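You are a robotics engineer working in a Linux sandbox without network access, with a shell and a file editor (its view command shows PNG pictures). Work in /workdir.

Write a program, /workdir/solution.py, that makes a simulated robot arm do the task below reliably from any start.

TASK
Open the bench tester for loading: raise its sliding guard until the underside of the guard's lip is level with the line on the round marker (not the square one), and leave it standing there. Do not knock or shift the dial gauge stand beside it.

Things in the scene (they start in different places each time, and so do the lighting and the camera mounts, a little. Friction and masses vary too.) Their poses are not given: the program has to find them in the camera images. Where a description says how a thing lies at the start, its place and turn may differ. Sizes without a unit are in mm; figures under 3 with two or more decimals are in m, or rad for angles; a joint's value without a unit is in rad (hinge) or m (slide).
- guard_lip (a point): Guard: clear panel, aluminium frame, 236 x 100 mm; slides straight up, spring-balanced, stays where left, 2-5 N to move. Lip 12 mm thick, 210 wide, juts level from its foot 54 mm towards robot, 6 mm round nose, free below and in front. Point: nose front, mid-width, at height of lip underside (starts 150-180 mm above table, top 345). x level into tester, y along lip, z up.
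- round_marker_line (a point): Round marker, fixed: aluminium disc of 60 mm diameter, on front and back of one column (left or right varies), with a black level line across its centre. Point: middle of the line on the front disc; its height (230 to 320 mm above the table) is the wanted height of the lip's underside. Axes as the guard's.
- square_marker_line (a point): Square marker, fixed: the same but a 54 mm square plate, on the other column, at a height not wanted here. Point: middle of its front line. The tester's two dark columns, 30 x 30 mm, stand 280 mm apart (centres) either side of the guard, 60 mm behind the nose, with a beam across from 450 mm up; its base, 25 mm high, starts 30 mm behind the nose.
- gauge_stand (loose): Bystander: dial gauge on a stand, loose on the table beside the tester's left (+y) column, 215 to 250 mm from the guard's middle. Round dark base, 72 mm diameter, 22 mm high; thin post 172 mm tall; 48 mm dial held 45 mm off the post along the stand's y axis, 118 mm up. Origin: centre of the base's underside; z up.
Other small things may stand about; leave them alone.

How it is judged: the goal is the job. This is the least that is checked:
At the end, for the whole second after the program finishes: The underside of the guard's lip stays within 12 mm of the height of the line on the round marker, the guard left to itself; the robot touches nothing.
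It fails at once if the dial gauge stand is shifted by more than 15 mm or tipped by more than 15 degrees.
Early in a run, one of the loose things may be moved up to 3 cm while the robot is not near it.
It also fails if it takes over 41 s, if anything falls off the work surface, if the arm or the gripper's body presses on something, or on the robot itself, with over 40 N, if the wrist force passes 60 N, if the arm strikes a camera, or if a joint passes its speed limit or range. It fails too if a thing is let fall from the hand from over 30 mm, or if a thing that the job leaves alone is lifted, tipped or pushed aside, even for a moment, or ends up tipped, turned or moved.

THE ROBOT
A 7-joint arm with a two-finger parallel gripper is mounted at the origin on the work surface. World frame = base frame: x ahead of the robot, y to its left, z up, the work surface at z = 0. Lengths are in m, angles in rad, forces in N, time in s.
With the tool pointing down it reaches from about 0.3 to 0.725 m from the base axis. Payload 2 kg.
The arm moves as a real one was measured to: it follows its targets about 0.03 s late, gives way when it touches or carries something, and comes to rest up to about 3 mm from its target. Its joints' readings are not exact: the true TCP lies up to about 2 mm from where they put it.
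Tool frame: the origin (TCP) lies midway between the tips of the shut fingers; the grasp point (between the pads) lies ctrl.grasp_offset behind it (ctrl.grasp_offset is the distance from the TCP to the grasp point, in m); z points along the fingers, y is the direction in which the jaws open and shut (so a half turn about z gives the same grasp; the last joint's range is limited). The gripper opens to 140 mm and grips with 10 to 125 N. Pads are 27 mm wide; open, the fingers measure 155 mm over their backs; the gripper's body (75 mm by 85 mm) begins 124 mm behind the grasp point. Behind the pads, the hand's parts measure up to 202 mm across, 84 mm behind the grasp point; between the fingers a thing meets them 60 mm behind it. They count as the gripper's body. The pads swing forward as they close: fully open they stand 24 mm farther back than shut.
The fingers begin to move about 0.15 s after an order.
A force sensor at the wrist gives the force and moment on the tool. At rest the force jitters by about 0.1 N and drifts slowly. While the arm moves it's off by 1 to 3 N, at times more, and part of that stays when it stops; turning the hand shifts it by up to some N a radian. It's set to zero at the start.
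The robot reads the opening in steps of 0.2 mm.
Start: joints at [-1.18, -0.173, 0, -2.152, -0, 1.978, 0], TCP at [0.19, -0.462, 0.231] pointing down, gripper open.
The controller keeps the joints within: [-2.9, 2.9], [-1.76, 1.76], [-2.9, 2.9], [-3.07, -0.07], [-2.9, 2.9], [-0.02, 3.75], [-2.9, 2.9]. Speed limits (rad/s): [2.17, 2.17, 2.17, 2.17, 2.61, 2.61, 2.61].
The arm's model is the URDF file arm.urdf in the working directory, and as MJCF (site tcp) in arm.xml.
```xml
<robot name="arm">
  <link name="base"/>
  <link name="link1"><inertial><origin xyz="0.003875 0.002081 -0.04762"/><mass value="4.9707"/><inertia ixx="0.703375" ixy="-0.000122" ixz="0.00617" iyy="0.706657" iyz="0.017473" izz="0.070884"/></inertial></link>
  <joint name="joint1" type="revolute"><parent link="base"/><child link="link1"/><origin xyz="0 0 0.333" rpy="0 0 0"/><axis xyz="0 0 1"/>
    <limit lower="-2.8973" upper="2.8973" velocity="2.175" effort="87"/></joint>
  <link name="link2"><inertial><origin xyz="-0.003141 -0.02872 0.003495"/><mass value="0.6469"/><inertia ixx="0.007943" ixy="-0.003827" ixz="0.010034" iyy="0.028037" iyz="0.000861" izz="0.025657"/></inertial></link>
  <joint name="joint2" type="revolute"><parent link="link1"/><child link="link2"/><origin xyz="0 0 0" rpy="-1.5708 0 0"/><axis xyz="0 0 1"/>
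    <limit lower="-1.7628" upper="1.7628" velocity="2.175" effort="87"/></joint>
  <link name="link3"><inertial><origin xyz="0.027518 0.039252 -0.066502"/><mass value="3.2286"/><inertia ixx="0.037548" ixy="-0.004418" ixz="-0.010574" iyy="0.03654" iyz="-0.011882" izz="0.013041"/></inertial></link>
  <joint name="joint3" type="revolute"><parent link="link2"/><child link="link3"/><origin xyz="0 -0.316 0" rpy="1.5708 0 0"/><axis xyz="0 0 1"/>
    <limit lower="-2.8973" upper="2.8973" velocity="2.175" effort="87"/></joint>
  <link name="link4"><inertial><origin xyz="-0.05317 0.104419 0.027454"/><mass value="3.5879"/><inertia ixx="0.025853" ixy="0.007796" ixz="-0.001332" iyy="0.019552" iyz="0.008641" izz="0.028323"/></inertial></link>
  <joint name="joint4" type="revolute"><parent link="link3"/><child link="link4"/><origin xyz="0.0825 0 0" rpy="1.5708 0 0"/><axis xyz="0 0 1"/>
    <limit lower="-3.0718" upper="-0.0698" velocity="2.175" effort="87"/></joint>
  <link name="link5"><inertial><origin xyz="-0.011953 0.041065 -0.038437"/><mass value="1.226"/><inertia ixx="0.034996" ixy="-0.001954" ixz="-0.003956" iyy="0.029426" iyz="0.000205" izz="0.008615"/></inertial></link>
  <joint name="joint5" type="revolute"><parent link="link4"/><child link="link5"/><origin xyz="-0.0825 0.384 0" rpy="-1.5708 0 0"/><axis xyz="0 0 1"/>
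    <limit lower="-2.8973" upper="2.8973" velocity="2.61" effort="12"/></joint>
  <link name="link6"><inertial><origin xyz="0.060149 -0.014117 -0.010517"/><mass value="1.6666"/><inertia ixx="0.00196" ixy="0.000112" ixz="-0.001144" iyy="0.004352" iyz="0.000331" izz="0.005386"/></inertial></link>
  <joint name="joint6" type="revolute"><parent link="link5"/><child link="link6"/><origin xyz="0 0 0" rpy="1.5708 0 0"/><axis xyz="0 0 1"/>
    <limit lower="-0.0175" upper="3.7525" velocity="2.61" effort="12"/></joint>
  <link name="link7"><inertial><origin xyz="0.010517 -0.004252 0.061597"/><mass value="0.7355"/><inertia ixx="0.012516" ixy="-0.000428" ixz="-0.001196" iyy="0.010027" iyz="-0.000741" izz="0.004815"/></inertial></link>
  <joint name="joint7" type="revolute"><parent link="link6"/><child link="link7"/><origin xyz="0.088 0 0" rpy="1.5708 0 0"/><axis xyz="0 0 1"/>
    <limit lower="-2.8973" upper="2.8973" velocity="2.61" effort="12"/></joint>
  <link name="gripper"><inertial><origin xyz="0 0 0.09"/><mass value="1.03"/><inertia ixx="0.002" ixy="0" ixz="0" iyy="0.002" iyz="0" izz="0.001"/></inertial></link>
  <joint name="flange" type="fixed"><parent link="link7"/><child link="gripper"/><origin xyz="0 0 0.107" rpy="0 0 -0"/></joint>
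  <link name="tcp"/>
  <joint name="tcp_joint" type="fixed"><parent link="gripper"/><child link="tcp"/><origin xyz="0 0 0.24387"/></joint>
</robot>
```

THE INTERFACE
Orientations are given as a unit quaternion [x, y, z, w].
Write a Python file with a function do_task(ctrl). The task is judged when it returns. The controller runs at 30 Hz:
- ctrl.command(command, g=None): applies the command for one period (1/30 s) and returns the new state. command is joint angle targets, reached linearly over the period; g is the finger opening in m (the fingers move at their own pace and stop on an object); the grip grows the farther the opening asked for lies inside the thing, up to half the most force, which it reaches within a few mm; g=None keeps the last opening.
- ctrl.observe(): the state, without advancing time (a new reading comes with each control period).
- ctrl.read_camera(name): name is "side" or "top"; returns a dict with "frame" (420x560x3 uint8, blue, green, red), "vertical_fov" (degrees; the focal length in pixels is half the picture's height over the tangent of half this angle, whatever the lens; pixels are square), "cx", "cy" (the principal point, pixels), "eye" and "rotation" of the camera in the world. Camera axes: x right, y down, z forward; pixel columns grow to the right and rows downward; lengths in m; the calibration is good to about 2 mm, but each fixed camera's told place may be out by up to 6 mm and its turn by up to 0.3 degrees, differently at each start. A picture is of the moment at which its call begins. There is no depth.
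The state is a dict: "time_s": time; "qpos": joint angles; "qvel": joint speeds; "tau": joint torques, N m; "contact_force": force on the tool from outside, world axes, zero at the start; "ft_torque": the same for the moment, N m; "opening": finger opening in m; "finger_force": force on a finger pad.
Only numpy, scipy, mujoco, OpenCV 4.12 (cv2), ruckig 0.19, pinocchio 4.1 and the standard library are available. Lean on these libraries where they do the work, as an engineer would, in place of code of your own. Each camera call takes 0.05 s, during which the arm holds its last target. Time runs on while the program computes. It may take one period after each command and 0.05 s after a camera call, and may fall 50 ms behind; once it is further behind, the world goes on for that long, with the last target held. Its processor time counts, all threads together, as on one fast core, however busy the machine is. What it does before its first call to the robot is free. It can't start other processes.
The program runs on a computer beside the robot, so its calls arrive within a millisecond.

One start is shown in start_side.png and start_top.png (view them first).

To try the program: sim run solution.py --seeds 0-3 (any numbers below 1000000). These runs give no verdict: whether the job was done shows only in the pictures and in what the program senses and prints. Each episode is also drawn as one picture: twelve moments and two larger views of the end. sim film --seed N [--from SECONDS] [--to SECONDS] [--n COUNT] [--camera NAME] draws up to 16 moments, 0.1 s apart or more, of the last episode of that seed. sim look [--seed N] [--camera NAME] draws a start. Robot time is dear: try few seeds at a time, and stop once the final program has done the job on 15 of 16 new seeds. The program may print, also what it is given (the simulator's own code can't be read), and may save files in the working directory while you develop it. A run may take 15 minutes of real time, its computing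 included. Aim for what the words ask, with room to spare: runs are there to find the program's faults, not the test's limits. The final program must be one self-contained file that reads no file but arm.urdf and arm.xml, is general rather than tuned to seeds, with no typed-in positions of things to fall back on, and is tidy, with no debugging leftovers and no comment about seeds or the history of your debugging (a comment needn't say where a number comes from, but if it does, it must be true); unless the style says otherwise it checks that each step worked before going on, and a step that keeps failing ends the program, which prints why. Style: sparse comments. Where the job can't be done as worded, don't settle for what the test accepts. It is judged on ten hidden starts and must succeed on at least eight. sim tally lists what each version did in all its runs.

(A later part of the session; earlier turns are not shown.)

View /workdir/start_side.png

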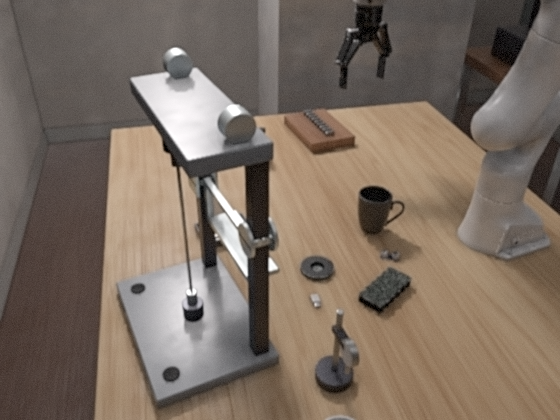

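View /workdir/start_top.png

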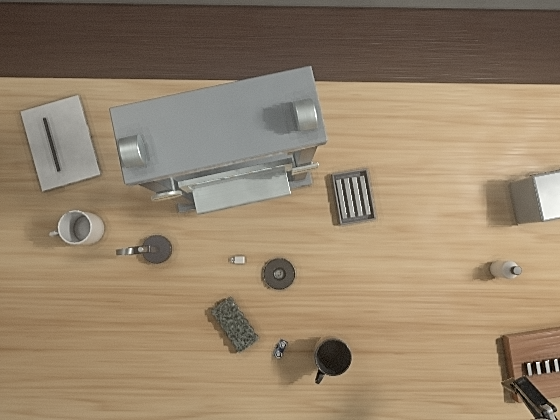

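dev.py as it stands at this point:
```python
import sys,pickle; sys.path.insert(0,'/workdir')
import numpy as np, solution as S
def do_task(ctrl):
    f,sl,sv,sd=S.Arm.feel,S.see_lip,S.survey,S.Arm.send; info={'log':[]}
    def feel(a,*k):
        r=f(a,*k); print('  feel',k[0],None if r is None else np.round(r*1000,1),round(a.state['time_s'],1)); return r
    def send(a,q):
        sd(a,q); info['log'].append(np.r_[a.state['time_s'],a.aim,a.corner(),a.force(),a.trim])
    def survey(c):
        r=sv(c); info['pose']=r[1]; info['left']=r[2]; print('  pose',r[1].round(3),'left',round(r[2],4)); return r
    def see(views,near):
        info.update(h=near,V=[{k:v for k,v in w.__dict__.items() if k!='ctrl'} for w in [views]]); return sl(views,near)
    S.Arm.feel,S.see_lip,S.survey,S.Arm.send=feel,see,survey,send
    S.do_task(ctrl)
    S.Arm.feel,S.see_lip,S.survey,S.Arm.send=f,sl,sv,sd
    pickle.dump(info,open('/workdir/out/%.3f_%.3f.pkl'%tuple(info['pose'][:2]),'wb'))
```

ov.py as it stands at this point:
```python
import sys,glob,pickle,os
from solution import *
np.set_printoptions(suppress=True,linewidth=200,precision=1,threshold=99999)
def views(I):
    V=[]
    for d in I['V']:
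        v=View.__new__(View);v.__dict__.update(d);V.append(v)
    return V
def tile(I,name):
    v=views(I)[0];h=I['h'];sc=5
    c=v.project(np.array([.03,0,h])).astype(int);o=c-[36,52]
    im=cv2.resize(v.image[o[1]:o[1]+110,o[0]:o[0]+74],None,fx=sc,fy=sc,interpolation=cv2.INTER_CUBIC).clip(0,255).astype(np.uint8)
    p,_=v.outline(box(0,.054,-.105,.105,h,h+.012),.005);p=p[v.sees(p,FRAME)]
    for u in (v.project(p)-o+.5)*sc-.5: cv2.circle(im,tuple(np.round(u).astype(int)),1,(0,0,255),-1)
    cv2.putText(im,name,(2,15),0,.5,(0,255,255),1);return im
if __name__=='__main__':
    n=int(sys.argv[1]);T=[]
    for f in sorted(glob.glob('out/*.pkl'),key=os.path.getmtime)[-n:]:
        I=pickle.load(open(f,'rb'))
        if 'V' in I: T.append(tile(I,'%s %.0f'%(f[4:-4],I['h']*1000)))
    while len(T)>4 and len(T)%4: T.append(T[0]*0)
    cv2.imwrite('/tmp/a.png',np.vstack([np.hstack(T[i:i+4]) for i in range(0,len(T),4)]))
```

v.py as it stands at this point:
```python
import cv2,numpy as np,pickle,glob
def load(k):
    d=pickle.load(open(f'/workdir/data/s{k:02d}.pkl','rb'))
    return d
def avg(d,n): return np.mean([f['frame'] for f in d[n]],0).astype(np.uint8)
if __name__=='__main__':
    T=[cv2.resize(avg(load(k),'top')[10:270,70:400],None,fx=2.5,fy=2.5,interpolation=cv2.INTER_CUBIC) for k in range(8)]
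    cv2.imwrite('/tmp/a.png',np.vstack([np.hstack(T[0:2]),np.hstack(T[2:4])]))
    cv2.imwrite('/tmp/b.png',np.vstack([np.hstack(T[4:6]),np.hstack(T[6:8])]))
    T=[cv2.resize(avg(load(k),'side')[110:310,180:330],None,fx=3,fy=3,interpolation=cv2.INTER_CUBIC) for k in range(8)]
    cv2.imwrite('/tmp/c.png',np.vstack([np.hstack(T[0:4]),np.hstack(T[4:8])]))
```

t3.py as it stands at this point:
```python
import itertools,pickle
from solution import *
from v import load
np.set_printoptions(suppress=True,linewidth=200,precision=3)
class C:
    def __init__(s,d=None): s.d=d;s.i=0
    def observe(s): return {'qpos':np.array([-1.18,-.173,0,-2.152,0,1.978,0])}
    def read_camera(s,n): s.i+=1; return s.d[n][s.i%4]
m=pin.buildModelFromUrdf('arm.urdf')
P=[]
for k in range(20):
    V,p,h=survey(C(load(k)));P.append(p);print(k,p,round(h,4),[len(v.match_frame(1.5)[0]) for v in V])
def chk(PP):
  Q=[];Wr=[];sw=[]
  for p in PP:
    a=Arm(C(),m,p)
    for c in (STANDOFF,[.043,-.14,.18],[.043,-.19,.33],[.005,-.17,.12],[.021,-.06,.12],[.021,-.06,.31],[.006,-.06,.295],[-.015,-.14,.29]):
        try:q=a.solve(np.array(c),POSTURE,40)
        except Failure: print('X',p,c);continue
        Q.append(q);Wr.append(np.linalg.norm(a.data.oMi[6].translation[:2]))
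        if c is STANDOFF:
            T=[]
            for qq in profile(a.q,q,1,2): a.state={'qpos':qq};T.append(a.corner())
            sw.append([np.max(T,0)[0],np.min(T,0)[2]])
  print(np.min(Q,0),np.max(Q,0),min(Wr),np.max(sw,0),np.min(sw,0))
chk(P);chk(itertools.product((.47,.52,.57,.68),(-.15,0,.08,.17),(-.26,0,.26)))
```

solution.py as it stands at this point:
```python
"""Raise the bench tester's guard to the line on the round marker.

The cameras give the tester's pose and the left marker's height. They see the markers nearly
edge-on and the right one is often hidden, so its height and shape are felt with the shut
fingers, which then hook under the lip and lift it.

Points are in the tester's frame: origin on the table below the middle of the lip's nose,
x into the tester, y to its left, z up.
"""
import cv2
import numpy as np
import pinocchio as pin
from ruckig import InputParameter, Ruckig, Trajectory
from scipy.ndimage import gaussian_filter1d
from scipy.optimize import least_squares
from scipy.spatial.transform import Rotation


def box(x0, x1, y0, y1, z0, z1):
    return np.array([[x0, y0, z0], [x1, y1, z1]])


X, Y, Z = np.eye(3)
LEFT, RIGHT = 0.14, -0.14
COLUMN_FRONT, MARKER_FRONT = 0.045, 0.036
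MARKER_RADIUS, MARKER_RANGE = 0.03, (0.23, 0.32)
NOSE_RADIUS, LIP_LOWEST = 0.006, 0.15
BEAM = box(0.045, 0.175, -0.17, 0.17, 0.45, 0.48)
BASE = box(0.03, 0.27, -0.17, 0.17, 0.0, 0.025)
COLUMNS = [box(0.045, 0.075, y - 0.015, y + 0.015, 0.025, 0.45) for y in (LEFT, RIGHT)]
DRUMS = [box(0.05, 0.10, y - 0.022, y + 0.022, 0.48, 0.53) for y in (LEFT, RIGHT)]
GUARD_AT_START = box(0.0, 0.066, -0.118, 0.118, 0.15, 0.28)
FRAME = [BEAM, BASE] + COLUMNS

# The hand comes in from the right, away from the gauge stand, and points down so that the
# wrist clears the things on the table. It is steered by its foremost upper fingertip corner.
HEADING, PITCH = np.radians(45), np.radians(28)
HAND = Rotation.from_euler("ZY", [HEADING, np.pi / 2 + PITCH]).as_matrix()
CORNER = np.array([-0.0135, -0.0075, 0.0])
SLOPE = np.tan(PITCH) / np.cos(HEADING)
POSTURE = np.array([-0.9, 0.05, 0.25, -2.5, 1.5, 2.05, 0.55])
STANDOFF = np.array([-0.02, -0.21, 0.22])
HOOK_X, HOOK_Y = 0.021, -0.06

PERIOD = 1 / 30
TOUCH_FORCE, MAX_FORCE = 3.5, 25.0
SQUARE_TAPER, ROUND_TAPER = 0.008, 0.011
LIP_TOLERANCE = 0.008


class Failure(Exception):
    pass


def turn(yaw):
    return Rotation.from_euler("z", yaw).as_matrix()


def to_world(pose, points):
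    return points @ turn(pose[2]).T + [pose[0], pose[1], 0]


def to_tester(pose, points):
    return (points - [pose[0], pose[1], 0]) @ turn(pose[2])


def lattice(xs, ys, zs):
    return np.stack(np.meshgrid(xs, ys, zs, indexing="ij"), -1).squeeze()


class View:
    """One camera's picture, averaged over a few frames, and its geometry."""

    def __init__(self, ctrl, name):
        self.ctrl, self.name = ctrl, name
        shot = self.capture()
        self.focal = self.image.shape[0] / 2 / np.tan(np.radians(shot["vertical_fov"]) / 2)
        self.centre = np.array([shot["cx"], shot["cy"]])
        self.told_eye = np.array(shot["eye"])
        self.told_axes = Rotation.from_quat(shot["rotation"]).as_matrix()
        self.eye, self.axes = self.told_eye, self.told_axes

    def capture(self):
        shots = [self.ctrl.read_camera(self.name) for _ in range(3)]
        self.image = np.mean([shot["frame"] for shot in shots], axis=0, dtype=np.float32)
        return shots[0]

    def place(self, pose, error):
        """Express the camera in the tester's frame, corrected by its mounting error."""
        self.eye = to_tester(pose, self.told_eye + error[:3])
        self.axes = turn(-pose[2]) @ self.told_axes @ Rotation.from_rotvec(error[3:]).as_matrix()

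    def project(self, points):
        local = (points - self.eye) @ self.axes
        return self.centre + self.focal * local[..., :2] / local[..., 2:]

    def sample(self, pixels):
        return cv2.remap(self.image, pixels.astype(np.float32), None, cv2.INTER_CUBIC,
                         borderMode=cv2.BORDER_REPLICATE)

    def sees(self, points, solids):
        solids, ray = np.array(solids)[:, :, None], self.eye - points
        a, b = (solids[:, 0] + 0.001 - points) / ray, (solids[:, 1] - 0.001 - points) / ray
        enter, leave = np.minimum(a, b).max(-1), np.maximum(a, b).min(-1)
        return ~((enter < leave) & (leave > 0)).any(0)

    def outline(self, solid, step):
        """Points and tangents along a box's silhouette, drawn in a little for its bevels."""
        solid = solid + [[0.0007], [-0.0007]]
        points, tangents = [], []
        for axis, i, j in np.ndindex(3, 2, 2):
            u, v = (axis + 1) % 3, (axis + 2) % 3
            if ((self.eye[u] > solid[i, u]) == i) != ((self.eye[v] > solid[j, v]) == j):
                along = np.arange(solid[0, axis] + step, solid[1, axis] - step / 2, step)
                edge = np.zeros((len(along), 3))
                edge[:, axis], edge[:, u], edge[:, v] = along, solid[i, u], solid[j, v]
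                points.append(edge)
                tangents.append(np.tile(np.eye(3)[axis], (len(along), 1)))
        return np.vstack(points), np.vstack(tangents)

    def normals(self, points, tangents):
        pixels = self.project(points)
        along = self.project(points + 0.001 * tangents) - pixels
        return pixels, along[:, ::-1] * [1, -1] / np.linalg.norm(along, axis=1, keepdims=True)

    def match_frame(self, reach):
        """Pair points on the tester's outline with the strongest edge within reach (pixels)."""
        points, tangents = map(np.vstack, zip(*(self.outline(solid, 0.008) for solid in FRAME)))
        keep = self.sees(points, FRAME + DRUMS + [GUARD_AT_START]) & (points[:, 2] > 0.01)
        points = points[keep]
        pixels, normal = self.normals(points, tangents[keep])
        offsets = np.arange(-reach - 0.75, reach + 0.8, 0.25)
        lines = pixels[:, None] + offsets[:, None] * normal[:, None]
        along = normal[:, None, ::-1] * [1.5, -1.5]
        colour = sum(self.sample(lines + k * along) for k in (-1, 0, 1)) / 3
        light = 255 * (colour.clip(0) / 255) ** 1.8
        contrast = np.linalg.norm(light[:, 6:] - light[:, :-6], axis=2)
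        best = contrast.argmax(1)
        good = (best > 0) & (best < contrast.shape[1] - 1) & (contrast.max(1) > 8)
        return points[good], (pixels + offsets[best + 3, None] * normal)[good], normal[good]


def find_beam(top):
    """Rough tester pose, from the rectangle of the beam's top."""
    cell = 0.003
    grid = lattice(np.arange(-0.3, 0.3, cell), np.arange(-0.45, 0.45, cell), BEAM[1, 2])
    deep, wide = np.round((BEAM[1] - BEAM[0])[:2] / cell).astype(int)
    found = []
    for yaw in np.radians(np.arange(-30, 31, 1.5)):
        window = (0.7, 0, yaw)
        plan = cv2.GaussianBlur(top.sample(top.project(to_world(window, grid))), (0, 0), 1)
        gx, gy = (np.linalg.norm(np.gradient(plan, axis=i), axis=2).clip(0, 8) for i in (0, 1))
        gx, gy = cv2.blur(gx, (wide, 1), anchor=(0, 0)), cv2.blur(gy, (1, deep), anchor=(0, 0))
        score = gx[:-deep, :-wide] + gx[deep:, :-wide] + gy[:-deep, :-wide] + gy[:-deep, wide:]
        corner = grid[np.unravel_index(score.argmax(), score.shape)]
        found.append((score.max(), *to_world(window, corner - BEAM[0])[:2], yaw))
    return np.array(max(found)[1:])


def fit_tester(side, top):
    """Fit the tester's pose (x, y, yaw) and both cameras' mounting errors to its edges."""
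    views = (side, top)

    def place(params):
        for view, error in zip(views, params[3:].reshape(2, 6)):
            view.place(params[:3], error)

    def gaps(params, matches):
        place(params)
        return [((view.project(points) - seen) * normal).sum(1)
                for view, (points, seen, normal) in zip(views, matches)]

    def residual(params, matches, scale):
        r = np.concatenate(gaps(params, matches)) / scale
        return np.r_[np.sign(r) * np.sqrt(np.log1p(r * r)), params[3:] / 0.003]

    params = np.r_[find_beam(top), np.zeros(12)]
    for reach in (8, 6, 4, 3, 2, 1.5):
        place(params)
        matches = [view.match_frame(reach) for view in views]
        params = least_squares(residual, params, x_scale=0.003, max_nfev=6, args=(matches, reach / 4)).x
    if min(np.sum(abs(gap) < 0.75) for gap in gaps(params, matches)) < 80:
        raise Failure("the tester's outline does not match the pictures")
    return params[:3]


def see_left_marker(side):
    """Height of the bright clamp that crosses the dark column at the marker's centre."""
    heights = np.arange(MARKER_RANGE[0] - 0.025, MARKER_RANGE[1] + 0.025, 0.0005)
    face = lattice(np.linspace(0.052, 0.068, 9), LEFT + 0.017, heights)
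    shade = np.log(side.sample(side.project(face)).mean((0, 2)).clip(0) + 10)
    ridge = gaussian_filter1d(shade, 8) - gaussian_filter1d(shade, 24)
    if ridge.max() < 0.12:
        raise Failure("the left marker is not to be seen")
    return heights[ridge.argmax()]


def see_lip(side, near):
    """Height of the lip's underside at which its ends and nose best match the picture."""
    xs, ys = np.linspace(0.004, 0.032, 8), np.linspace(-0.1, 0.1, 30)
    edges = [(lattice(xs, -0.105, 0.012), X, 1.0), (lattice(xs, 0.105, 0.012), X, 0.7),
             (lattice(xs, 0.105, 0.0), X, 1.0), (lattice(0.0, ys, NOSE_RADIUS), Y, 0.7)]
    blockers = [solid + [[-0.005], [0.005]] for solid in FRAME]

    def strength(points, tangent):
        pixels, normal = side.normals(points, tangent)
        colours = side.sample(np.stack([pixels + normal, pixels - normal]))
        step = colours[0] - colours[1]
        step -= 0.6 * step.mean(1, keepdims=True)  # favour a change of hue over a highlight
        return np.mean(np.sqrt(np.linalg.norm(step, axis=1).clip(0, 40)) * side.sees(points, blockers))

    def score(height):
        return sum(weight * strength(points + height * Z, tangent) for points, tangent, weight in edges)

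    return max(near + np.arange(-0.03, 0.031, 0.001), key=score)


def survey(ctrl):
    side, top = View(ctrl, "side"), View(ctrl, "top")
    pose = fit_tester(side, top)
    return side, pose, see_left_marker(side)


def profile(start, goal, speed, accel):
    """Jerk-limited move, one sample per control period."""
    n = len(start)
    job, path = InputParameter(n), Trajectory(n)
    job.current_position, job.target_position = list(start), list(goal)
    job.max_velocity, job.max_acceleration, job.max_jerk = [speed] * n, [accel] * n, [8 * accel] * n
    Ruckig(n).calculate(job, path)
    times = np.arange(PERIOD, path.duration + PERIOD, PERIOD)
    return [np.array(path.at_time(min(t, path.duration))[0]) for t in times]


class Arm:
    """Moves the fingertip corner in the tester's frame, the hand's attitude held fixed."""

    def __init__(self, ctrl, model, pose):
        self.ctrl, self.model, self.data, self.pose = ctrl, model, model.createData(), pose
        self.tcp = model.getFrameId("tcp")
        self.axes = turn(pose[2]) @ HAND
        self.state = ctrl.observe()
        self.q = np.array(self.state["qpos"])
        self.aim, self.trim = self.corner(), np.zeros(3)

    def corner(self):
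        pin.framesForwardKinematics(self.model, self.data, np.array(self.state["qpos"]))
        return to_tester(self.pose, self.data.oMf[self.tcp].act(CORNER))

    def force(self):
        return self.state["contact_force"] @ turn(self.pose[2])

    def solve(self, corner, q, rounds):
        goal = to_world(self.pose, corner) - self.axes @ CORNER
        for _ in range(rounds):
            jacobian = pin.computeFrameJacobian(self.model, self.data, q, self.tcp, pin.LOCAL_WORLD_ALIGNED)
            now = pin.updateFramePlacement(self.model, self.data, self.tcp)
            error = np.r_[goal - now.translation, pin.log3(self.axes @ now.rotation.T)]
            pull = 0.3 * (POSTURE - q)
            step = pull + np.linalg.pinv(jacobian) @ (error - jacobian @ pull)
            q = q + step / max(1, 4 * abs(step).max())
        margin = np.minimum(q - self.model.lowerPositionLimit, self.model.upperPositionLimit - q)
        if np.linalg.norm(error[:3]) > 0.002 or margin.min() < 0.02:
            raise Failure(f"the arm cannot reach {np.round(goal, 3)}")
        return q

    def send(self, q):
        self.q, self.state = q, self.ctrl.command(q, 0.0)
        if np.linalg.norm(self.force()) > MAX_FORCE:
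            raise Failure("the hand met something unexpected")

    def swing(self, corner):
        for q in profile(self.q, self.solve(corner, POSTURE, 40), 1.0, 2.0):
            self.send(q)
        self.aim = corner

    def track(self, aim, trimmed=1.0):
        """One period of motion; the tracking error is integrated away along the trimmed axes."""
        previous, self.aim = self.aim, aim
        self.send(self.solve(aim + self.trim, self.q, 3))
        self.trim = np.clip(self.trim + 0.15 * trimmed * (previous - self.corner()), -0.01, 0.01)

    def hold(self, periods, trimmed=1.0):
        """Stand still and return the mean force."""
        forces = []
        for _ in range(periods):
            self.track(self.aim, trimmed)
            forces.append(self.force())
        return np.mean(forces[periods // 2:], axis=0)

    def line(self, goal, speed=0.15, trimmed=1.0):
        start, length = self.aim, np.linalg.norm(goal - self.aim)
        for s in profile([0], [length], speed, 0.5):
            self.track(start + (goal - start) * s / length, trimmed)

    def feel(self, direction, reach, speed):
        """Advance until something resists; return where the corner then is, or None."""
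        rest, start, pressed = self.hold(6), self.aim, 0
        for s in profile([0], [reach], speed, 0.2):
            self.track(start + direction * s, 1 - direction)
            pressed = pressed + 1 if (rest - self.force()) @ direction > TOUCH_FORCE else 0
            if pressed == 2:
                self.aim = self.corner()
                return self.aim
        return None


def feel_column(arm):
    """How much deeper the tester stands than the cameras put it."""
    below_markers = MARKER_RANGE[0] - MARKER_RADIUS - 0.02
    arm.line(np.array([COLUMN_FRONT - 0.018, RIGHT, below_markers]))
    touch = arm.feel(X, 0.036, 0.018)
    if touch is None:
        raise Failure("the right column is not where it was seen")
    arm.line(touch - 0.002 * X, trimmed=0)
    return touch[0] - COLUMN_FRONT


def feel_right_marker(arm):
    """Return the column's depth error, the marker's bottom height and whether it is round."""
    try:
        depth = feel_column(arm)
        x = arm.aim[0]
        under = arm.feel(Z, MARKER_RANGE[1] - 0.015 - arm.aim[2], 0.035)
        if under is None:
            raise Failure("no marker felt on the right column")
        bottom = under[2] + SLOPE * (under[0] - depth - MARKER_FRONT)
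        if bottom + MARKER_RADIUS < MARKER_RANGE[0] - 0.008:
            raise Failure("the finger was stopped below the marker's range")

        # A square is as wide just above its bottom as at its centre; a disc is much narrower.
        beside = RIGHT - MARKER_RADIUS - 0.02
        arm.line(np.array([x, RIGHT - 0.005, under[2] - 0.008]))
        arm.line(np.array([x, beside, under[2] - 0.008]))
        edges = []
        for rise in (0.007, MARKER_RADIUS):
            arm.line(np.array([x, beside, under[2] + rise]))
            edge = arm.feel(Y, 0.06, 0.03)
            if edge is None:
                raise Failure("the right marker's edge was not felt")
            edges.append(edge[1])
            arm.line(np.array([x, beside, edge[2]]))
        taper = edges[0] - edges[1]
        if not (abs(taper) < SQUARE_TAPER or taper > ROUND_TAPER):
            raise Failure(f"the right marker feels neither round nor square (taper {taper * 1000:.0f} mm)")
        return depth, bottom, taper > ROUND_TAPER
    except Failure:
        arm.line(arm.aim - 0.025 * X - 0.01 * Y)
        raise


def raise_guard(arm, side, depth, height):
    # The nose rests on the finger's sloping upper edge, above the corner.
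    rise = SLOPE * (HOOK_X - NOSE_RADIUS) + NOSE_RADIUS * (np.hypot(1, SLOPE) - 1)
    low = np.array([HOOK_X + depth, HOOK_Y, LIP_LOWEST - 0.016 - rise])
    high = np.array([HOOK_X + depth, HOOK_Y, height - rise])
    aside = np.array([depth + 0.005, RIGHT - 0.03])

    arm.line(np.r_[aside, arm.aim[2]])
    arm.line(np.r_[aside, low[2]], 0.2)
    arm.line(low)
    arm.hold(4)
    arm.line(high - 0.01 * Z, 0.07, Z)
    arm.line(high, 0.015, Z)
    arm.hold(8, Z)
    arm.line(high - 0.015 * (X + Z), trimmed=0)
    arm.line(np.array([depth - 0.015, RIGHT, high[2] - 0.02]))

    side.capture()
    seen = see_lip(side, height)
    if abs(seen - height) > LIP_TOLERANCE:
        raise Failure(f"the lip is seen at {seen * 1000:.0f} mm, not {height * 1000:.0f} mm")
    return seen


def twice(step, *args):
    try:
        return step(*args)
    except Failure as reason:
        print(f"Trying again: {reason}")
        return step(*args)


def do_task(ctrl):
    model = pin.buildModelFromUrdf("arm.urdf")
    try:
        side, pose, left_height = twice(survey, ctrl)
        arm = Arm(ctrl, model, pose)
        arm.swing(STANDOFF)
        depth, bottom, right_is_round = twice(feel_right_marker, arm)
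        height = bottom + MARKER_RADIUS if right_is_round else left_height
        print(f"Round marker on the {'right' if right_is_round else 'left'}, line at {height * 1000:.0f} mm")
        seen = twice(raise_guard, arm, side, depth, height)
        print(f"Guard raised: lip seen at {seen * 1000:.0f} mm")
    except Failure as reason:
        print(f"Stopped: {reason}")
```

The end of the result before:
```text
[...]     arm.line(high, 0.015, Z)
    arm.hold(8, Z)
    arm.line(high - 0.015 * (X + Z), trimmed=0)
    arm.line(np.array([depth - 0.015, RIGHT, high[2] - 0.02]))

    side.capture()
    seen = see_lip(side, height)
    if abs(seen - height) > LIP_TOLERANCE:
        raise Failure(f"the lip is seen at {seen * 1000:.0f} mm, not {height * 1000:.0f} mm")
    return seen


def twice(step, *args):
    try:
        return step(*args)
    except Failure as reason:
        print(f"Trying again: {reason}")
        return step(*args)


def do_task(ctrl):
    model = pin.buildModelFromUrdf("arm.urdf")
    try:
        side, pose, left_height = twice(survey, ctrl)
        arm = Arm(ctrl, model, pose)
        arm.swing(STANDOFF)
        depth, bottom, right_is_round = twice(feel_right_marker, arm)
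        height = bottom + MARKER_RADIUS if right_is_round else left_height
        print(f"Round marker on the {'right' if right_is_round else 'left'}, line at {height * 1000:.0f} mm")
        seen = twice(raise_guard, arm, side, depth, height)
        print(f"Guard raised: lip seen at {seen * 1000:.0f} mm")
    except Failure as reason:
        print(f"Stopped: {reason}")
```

```bash
cd /workdir; sed -i 's/beside = RIGHT - MARKER_RADIUS - 0.02$/beside = RIGHT - MARKER_RADIUS - 0.025/' solution.py; sim run solution.py --seeds 1000-1007 | tee /tmp/r1.txt
```

```text
seed 1000: ran (32.21 s, 0.41 s of it while the program computed)
  peaks (forces smoothed over 0.04 s; joint_speed as a share of its limit): {'wrist_N': 5.27, 'joint_speed': 0.39}
  printed:
    Round marker on the left, line at 256 mm
    Trying again: the lip is seen at 232 mm, not 256 mm
    Stopped: the lip is seen at 232 mm, not 256 mm
seed 1001: ran (24.26 s, 0.24 s of it while the program computed)
  peaks (forces smoothed over 0.04 s; joint_speed as a share of its limit): {'wrist_N': 4.37, 'joint_speed': 0.46}
  printed:
    Round marker on the right, line at 289 mm
    Guard raised: lip seen at 289 mm
seed 1002: ran (30.05 s, 0.32 s of it while the program computed)
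  peaks (forces smoothed over 0.04 s; joint_speed as a share of its limit): {'wrist_N': 4.69, 'joint_speed': 0.39}
  printed:
    Round marker on the left, line at 247 mm
    Trying again: the lip is seen at 234 mm, not 247 mm
    Stopped: the lip is seen at 233 mm, not 247 mm
seed 1003: ran (23.78 s, 0.3 s of it while the program computed)
  peaks (forces smoothed over 0.04 s; joint_speed as a share of its limit): {'wrist_N': 5.55, 'joint_speed': 0.39}
  printed:
    Round marker on the left, line at 262 mm
    Guard raised: lip seen at 263 mm
seed 1004: ran (24.28 s, 0.33 s of it while the program computed)
  peaks (forces smoothed over 0.04 s; joint_speed as a share of its limit): {'wrist_N': 5.92, 'joint_speed': 0.39}
  printed:
    Round marker on the left, line at 241 mm
    Guard raised: lip seen at 240 mm
seed 1005: ran (29.88 s, 0.22 s of it while the program computed)
  peaks (forces smoothed over 0.04 s; joint_speed as a share of its limit): {'wrist_N': 4.93, 'joint_speed': 0.39}
  printed:
    Round marker on the left, line at 246 mm
    Trying again: the lip is seen at 258 mm, not 246 mm
    Guard raised: lip seen at 248 mm
seed 1006: ran (23.5 s, 0.32 s of it while the program computed)
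  peaks (forces smoothed over 0.04 s; joint_speed as a share of its limit): {'wrist_N': 6.52, 'joint_speed': 0.39}
  printed:
    Round marker on the left, line at 266 mm
    Guard raised: lip seen at 261 mm
seed 1007: ran (22.43 s, 0.28 s of it while the program computed)
  peaks (forces smoothed over 0.04 s; joint_speed as a share of its limit): {'wrist_N': 5.75, 'joint_speed': 0.39}
  printed:
    Round marker on the left, line at 272 mm
    Guard raised: lip seen at 272 mm
seed 1000 drawn, picture: /workdir/pics/film_37_1000.png
seed 1001 drawn, picture: /workdir/pics/film_37_1001.png
seed 1002 drawn, picture: /workdir/pics/film_37_1002.png
seed 1003 drawn, picture: /workdir/pics/film_37_1003.png
seed 1004 drawn, picture: /workdir/pics/film_37_1004.png
seed 1005 drawn, picture: /workdir/pics/film_37_1005.png
seed 1006 drawn, picture: /workdir/pics/film_37_1006.png
seed 1007 drawn, picture: /workdir/pics/film_37_1007.png
8 run
```

```bash
cd /workdir; sim run dev.py --seeds 1000,1002,1005 | grep -v peaks; python3 ov.py 3; cp /tmp/a.png /tmp/b.png; python3 - <<'E'
from ov import *
for f in sorted(glob.glob('out/*.pkl'),key=os.path.getmtime)[-3:]:
    I=pickle.load(open(f,'rb'));L=np.array(I['log']);L[:,1:7]*=1000
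    m=(abs(L[:,2]+60)<.01)&(L[:,0]<24);print(f);print(L[m][::8][:,[0,3,6,9]].T)
E
```

View /tmp/b.png

```text
seed 1000: ran (32.21 s, 0.41 s of it while the program computed)
  printed:
      pose [ 0.521 -0.003 -0.151] left 0.2555
      feel [1. 0. 0.] [  52.4 -140.   179.9] 5.4
      feel [0. 0. 1.] [  49.3 -140.2  277.6] 9.0
      feel [0. 1. 0.] [  50.4 -172.8  284.8] 12.0
      feel [0. 1. 0.] [  50.4 -172.7  307.9] 14.4
    Round marker on the left, line at 256 mm
    Trying again: the lip is seen at 232 mm, not 256 mm
    Stopped: the lip is seen at 232 mm, not 256 mm
seed 1002: ran (30.05 s, 0.32 s of it while the program computed)
  printed:
      pose [ 0.583 -0.008 -0.053] left 0.247
      feel [1. 0. 0.] [  42.1 -140.1  179.7] 4.8
      feel [0. 0. 1.] [  39.1 -140.   235.8] 7.2
      feel [0. 1. 0.] [  40.2 -171.6  243.1] 10.2
      feel [0. 1. 0.] [  40.1 -171.6  266. ] 12.7
    Round marker on the left, line at 247 mm
    Trying again: the lip is seen at 234 mm, not 247 mm
    Stopped: the lip is seen at 233 mm, not 247 mm
seed 1005: ran (22.52 s, 0.34 s of it while the program computed)
  printed:
      pose [0.547 0.103 0.069] left 0.2455
      feel [1. 0. 0.] [  48.4 -140.   179.8] 5.2
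      feel [0. 0. 1.] [  45.4 -140.   230.4] 7.4
      feel [0. 1. 0.] [  46.5 -172.7  237.6] 10.4
      feel [0. 1. 0.] [  46.4 -172.7  260.7] 12.8
    Round marker on the left, line at 246 mm
    Guard raised: lip seen at 246 mm
seed 1000 drawn, picture: /workdir/pics/film_40_1000.png
seed 1002 drawn, picture: /workdir/pics/film_40_1002.png
seed 1005 drawn, picture: /workdir/pics/film_40_1005.png
3 run
out/0.583_-0.008.pkl
[[ 16.5  16.8  17.1  17.3  17.6  17.9  18.1  18.4  18.6  18.9  19.2  19.4  19.7  20. ]
 [121.2 122.8 139.9 158.6 177.3 195.9 214.6 224.2 226.8 230.8 234.2 234.2 229.1 219.3]
 [121.2 121.3 138.8 154.3 175.2 193.6 211.9 225.8 226.  229.1 233.9 234.1 233.3 219.8]
 [ -0.   -0.5  -1.5  -3.9  -3.8  -2.8  -3.2  -1.3  -0.4  -3.2  -2.4  -2.2   0.7  -0.5]]
out/0.521_-0.003.pkl
[[ 18.4  18.7  18.9  19.2  19.5  19.7  20.   20.3  20.5  20.8  21.1  21.3  21.6  21.9]
 [121.2 122.8 139.9 158.6 177.3 195.9 214.6 231.4 233.8 237.8 241.8 242.7 241.6 229.5]
 [121.3 121.3 139.3 152.6 175.7 192.7 212.2 230.5 234.3 235.4 241.5 242.7 242.6 232.1]
 [ -0.4  -1.4   0.   -3.9  -2.1  -4.   -2.4  -2.3  -1.2  -3.8  -2.9  -2.8  -3.   -0.4]]
out/0.547_0.103.pkl
[[ 16.6  16.8  17.1  17.4  17.6  17.9  18.2  18.4  18.7  19.   19.2  19.5  19.8  20. ]
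 [121.2 122.8 139.9 158.6 177.3 195.9 214.6 222.7 225.8 229.8 232.7 232.7 225.8 217.7]
 [121.3 121.3 139.4 155.2 174.6 192.8 212.3 223.8 224.  229.4 232.5 232.8 230.9 218.7]
 [  0.   -0.5   0.9  -1.1  -2.1  -1.9  -3.2  -1.6  -2.7  -3.1  -2.8  -3.2   1.6  -0. ]]
```

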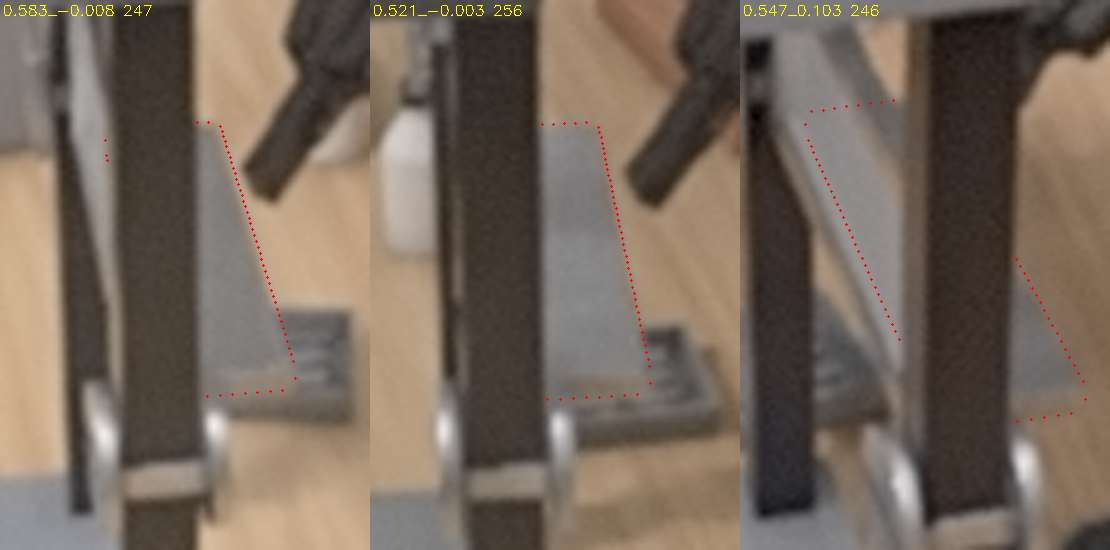

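```bash
cd /workdir; python3 - <<'E'
s=open('solution.py').read()
a=s.index('def see_lip');b=s.index('def survey')
s=s[:a]+s[b:]
def rep(x,y):
    global s
    assert x in s,x
    s=s.replace(x,y)
rep("return side, pose, see_left","return pose, see_left")
rep("def raise_guard(arm, side, ","def raise_guard(arm, ")
rep("side, pose, left_height","pose, left_height")
rep('''        seen = twice(raise_guard, arm, side, depth, height)
        print(f"Guard raised: lip seen at {seen * 1000:.0f} mm")''','''        load = twice(raise_guard, arm, depth, height)
        print(f"Guard raised with {load:.1f} N and standing by itself")''')
a=s.index('    arm.hold(4)\n');b=s.index('def twice')
s=s[:a]+'''    arm.hold(4)
    unloaded_trim = arm.trim
    arm.line(high - 0.01 * Z, 0.07, Z)
    carrying = arm.line(high, 0.015, Z)
    arm.hold(6, Z)

    # A second pass that stops just short meets nothing if the guard has stayed up.
    arm.trim = unloaded_trim
    arm.line(high - 0.014 * Z, trimmed=0)
    arm.hold(10)
    free = arm.line(high - 0.005 * Z, 0.015)
    arm.line(high - 0.015 * (X + Z))
    arm.line(np.array([depth - 0.015, RIGHT, high[2] - 0.02]))
    load = free[2] - carrying[2]
    if load < MIN_LOAD:
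        raise Failure(f"the guard was not carried up, or sank again (load {load:.1f} N)")
    return load


'''+s[b:]
rep("def raise_guard(arm, depth, height):\n",'def raise_guard(arm, depth, height):\n    """Lift the lip\'s underside to the height and let go; return the force it took."""\n')
rep("TOUCH_FORCE, MAX_FORCE = 3.5, 25.0","MIN_LOAD, TOUCH_FORCE, MAX_FORCE = 0.8, 3.5, 25.0")
rep("LIP_TOLERANCE = 0.008\n","")
a=s.index('    def hold(');b=s.index('    def feel(')
s=s[:a]+'''    def follow(self, aims, trimmed):
        """Track the aims in turn; return the mean force over their second half."""
        forces = [self.force()]
        for aim in aims:
            self.track(aim, trimmed)
            forces.append(self.force())
        return np.mean(forces[len(forces) // 2:], axis=0)

    def hold(self, periods, trimmed=1.0):
        return self.follow([self.aim] * periods, trimmed)

    def line(self, goal, speed=0.15, trimmed=1.0):
        span = goal - self.aim
        length = np.linalg.norm(span)
        return self.follow([self.aim + span * s / length for s in profile([0], [length], speed, 0.5)], trimmed)

'''+s[b:]
rep('''        self.ctrl, self.name = ctrl, name
        shot = self.capture()
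''','''        shots = [ctrl.read_camera(name) for _ in range(3)]
        shot = shots[0]
        self.image = np.mean([s["frame"] for s in shots], axis=0, dtype=np.float32)
''')
a=s.index('    def capture');b=s.index('    def place(self')
s=s[:a]+s[b:]
open('solution.py','w').write(s)
E
sim run solution.py --seeds 2000-2003 | tee /tmp/r1.txt
```

```text
seed 2000: ran (27.79 s, 0.36 s of it while the program computed)
  peaks (forces smoothed over 0.04 s; joint_speed as a share of its limit): {'wrist_N': 5.5, 'joint_speed': 0.39}
  printed:
    Round marker on the right, line at 321 mm
    Guard raised with 3.2 N and standing by itself
seed 2001: ran (15.19 s, 0.33 s of it while the program computed)
  peaks (forces smoothed over 0.04 s; joint_speed as a share of its limit): {'wrist_N': 4.17, 'joint_speed': 0.65}
  printed:
    Trying again: the arm cannot reach [ 0.614 -0.382  0.296]
    Stopped: the arm cannot reach [ 0.614 -0.382  0.296]
seed 2002: ran (24.44 s, 0.34 s of it while the program computed)
  peaks (forces smoothed over 0.04 s; joint_speed as a share of its limit): {'wrist_N': 6.64, 'joint_speed': 0.38}
  printed:
    Round marker on the left, line at 259 mm
    Guard raised with 3.3 N and standing by itself
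seed 2003: ran (25.18 s, 0.32 s of it while the program computed)
  peaks (forces smoothed over 0.04 s; joint_speed as a share of its limit): {'wrist_N': 4.93, 'joint_speed': 0.39}
  printed:
    Round marker on the left, line at 248 mm
    Guard raised with 3.2 N and standing by itself
seed 2000 drawn, picture: /workdir/pics/film_44_2000.png
seed 2001 drawn, picture: /workdir/pics/film_44_2001.png
seed 2002 drawn, picture: /workdir/pics/film_44_2002.png
seed 2003 drawn, picture: /workdir/pics/film_44_2003.png
4 run
```

```bash
cd /workdir; (echo 2001; seq 300 419) | xargs -P4 -I{} sim look --seed {} --camera top >/dev/null; ls pics | grep look | head -3; python3 - <<'E'
from solution import *
import glob,pickle
from v import load
D=[load(k)['top'][0] for k in range(20)]
shot=dict(D[0]);shot['eye']=np.mean([d['eye'] for d in D],0);shot['rotation']=Rotation.from_quat([d['rotation'] for d in D]).mean().as_quat()
class C:
    def read_camera(s,n): return shot
P=[]
for s in [2001]+list(range(300,420)):
    shot['frame']=cv2.imread(glob.glob(f'pics/look_{s}*')[0]);P.append(find_beam(View(C(),'top')))
P=np.array(P);print(P[0]);print(np.percentile(P,[0,2,10,50,90,98,100],axis=0).round(3));np.save('P.npy',P)
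im=np.full((700,1400,3),255,np.uint8)
for x,y,a in P:
    c=(int(350-y*1400),int(650-(x-.4)*1800));cv2.circle(im,c,3,(0,0,0),-1);cv2.line(im,c,(int(c[0]-40*np.sin(a*2)),int(c[1]-40*np.cos(a*2))),(0,0,255))
    cv2.circle(im,(int(1050-y*1400),int(350-a*1000)),3,(0,0,0),-1)
cv2.imwrite('/tmp/a.png',im)
E
```

View /tmp/a.png

View /workdir/pics/film_44_2001.png

```text
look_1.png
look_10.png
look_100.png
Traceback (most recent call last):
  File "<stdin>", line 10, in <module>
IndexError: list index out of range
```

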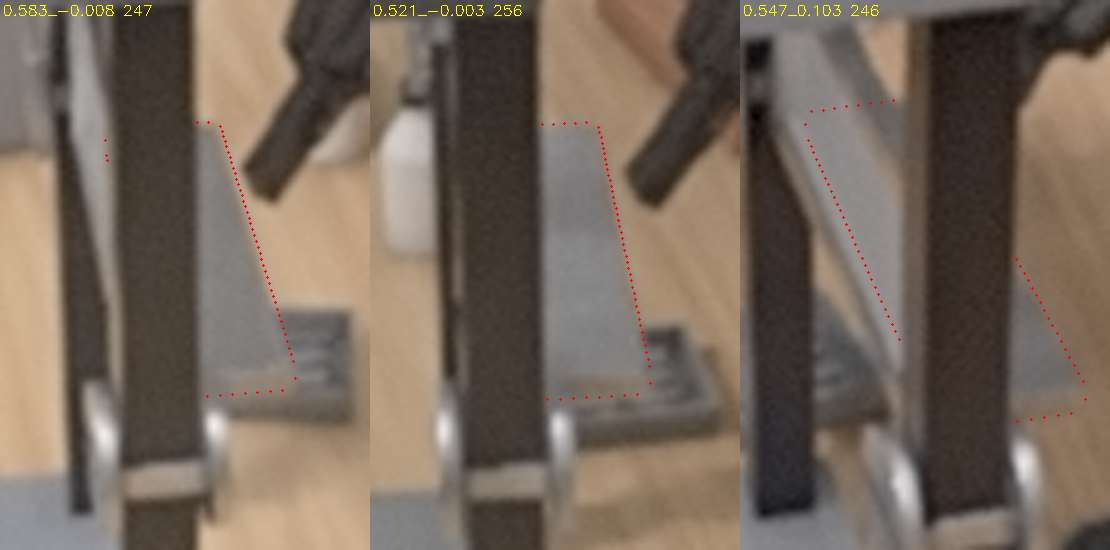

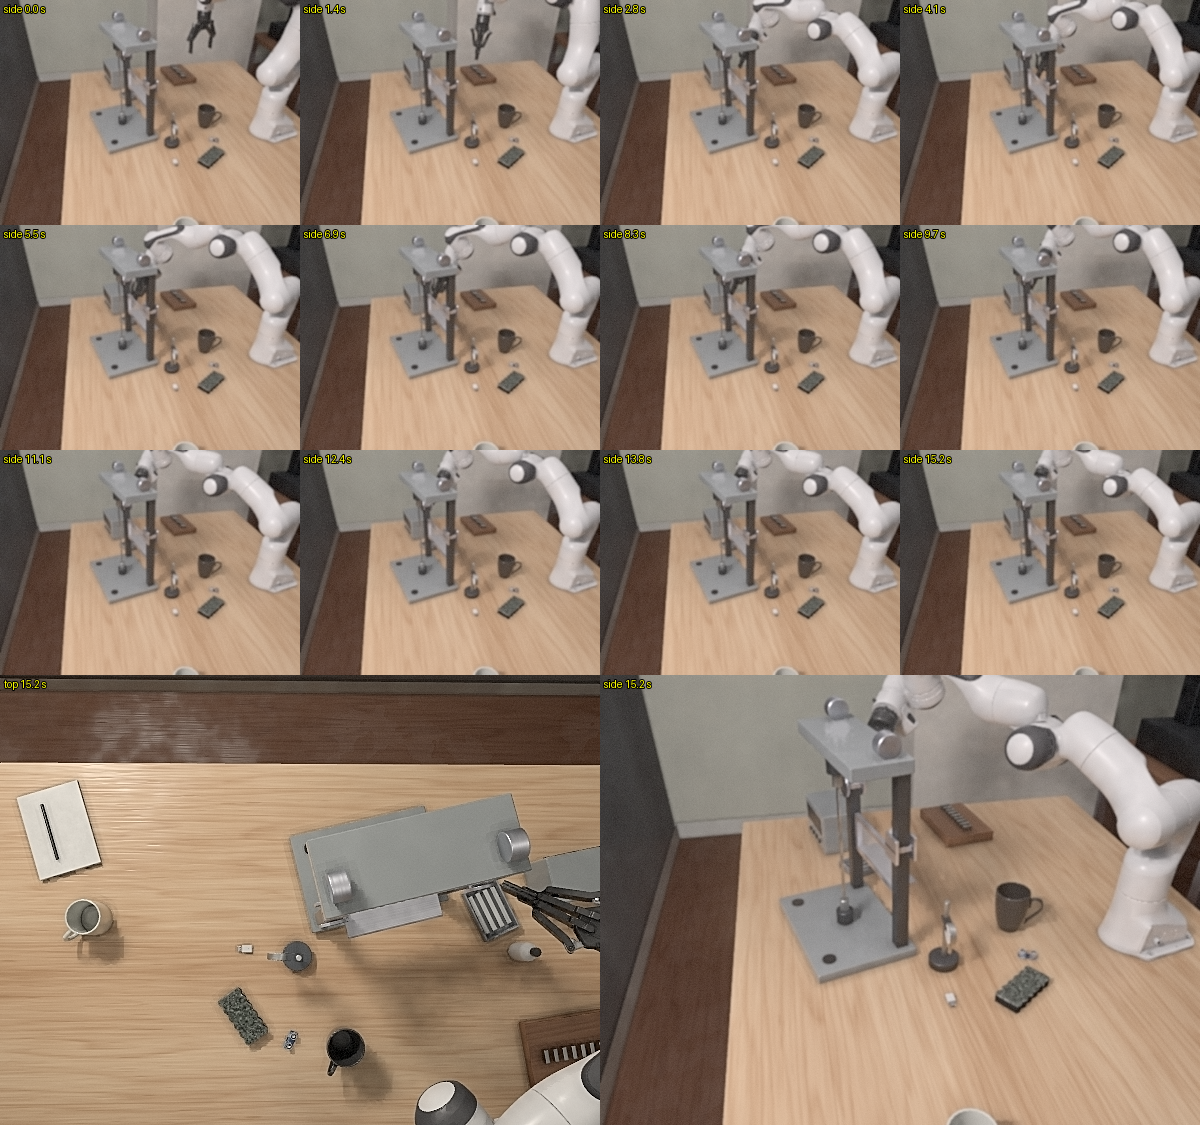

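```bash
cd /workdir; ls pics | grep -c look; python3 - <<'E'
from solution import *
import glob,pickle
from v import load
D=[load(k)['top'][0] for k in range(20)]
shot=dict(D[0]);shot['eye']=np.mean([d['eye'] for d in D],0);shot['rotation']=Rotation.from_quat([d['rotation'] for d in D]).mean().as_quat()
class C:
    def read_camera(s,n): return shot
P=[]
for f in glob.glob('pics/look_*'):
    if int(f[10:-4])<=6: continue
    shot['frame']=cv2.imread(f)
    if shot['frame'] is not None: P.append(find_beam(View(C(),'top')))
P=np.array(P);print(len(P));print(np.percentile(P,[0,2,10,50,90,98,100],axis=0).round(3));np.save('P.npy',P)
im=np.full((700,1400,3),255,np.uint8)
for x,y,a in P:
    c=(int(350-y*1400),int(650-(x-.4)*1800));cv2.circle(im,c,3,(0,0,0),-1);cv2.line(im,c,(int(c[0]-40*np.sin(a*2)),int(c[1]-40*np.cos(a*2))),(0,0,255))
    cv2.circle(im,(int(1050-y*1400),int(350-a*1000)),3,(0,0,0),-1)
cv2.imwrite('/tmp/a.png',im)
E
```

View /tmp/a.png

```text
127
121
[[ 0.448 -0.213 -0.262]
 [ 0.469 -0.189 -0.236]
 [ 0.5   -0.123 -0.183]
 [ 0.566  0.019  0.026]
 [ 0.634  0.122  0.183]
 [ 0.655  0.176  0.251]
 [ 0.67   0.195  0.288]]
```

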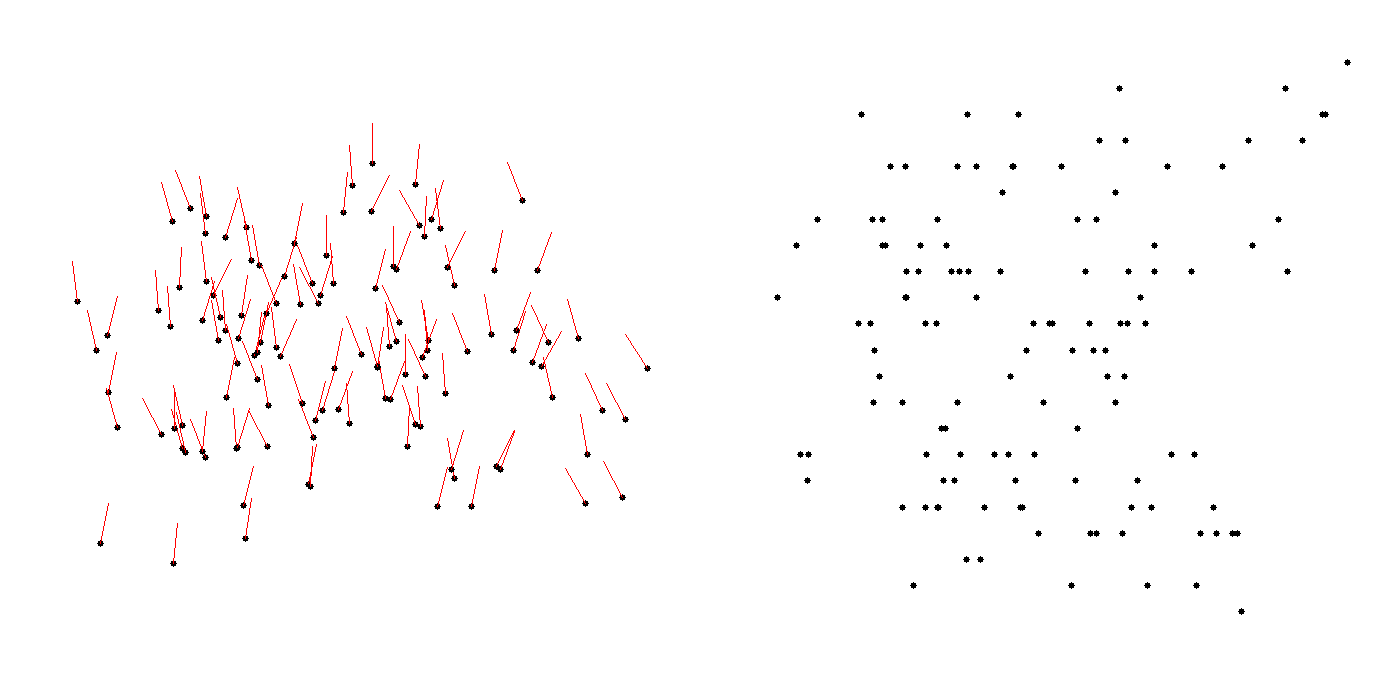

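```bash
cd /workdir; python3 - <<'E'
s=open('solution.py').read()
def rep(x,y):
    global s
    assert x in s,x
    s=s.replace(x,y)
rep('''HEADING, PITCH = np.radians(45), np.radians(28)
HAND = Rotation.from_euler("ZY", [HEADING, np.pi / 2 + PITCH]).as_matrix()
''','''HEADINGS, PITCH = np.radians([45, 37, 30, 53, 58]), np.radians(28)
''')
rep("SLOPE = np.tan(PITCH) / np.cos(HEADING)\n","")
rep("HOOK_X, HOOK_Y = 0.021, -0.06\n",'''HOOK_X, HOOK_Y = 0.021, -0.06
WORK_LIMITS = np.array([STANDOFF, [0.05, -0.195, 0.18], [0.05, -0.195, 0.33], [0.0, -0.17, 0.12],
                        [HOOK_X, HOOK_Y, 0.12], [0.005, HOOK_Y, 0.31], [-0.015, RIGHT, 0.29]])
ELBOW_RANGE = (-2.85, -1.3)
''')
rep("def __init__(self, ctrl, model, pose):","def __init__(self, ctrl, model, pose, heading):")
rep("        self.axes = turn(pose[2]) @ HAND\n",'''        self.axes = Rotation.from_euler("ZY", [pose[2] + heading, np.pi / 2 + PITCH]).as_matrix()
        self.slope = np.tan(PITCH) / np.cos(heading)  # of the finger's upper edge, along x
''')
rep("SLOPE","arm.slope")
rep("    def send(self, q):",'''    def strain(self):
        """How far the job would take the elbow outside its comfortable range."""
        try:
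            elbow = np.array([self.solve(corner, POSTURE, 25)[3] for corner in WORK_LIMITS])
        except Failure:
            return np.inf
        return abs(elbow - elbow.clip(*ELBOW_RANGE)).max()

    def send(self, q):''')
rep("def feel_column(arm):",'''def choose_approach(ctrl, model, pose):
    arm = min((Arm(ctrl, model, pose, heading) for heading in HEADINGS), key=Arm.strain)
    if np.isinf(arm.strain()):
        raise Failure("the tester is out of reach")
    return arm


def feel_column(arm):''')
rep("arm = Arm(ctrl, model, pose)\n","arm = choose_approach(ctrl, model, pose)\n")
rep("POSTURE, 40)","POSTURE, 25)")
open('solution.py','w').write(s)
E
cat > t3.py <<'E'
from solution import *
import time
np.set_printoptions(suppress=True,linewidth=200,precision=3)
class C:
    def observe(s): return {'qpos':np.array([-1.18,-.173,0,-2.152,0,1.978,0])}
m=pin.buildModelFromUrdf('arm.urdf');P=np.load('P.npy');H=[];Q=[];sw=[]
for p in P:
    t=time.process_time()
    try:a=choose_approach(C(),m,p)
    except Failure: print('X',p);continue
    t=time.process_time()-t
    h=round(np.degrees(np.arccos(np.tan(PITCH)/a.slope)));H.append(h);w=[]
    for c in WORK_LIMITS:
        q=a.solve(c,POSTURE,25);Q.append(q);w.append(np.linalg.norm(a.data.oMi[6].translation[:2]))
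    T=[]
    for qq in profile(a.q,a.solve(STANDOFF,POSTURE,25),1,2): a.state={'qpos':qq};T.append(a.corner())
    T=np.array(T);sw.append([T[T[:,1]>-.25,0].max(),T[:,2].min()])
    if h!=45 or a.strain()>0: print(p,h,round(a.strain(),2),round(min(w),3),np.array(sw[-1]),round(t,2))
print(np.unique(H,return_counts=True),np.min(Q,0),np.max(Q,0),np.max(sw,0),np.min(sw,0))
E
python3 t3.py
```

```text
[ 0.48   0.076 -0.131] 53 0.0 0.249 [-0.02   0.183] 0.06
[ 0.573 -0.163  0.131] 37 0.0 0.487 [-0.02   0.202] 0.05
[ 0.571 -0.142  0.209] 37 0.0 0.495 [-0.02   0.203] 0.05
[ 0.462  0.075 -0.079] 53 0.0 0.254 [-0.02   0.181] 0.06
[ 0.484 -0.195  0.236] 30 0.0 0.46 [-0.02  0.2 ] 0.05
[ 0.556 -0.213  0.288] 30 0.23 0.529 [-0.02  0.21] 0.03
[ 0.481 -0.168  0.262] 37 0.0 0.483 [-0.02   0.202] 0.03
[ 0.528 -0.197  0.236] 30 0.0 0.484 [-0.02   0.204] 0.03
[ 0.448  0.126 -0.052] 53 0.0 0.22 [-0.02   0.183] 0.04
[ 0.459  0.178 -0.105] 58 0.02 0.214 [-0.016  0.187] 0.03
[ 0.65  -0.123  0.183] 30 0.0 0.492 [-0.02   0.204] 0.04
[ 0.533 -0.181  0.209] 30 0.0 0.465 [-0.02   0.201] 0.03
[ 0.636 -0.049  0.262] 37 0.0 0.497 [-0.02   0.202] 0.03
(array([30, 37, 45, 53, 58]), array([  5,   4, 108,   3,   1])) [-1.175 -0.8   -0.027 -2.865  0.928  1.451  0.441] [-0.555  0.856  0.537 -1.074  2.141  2.392  1.297] [-0.011  0.21 ] [-0.02   0.181]
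```

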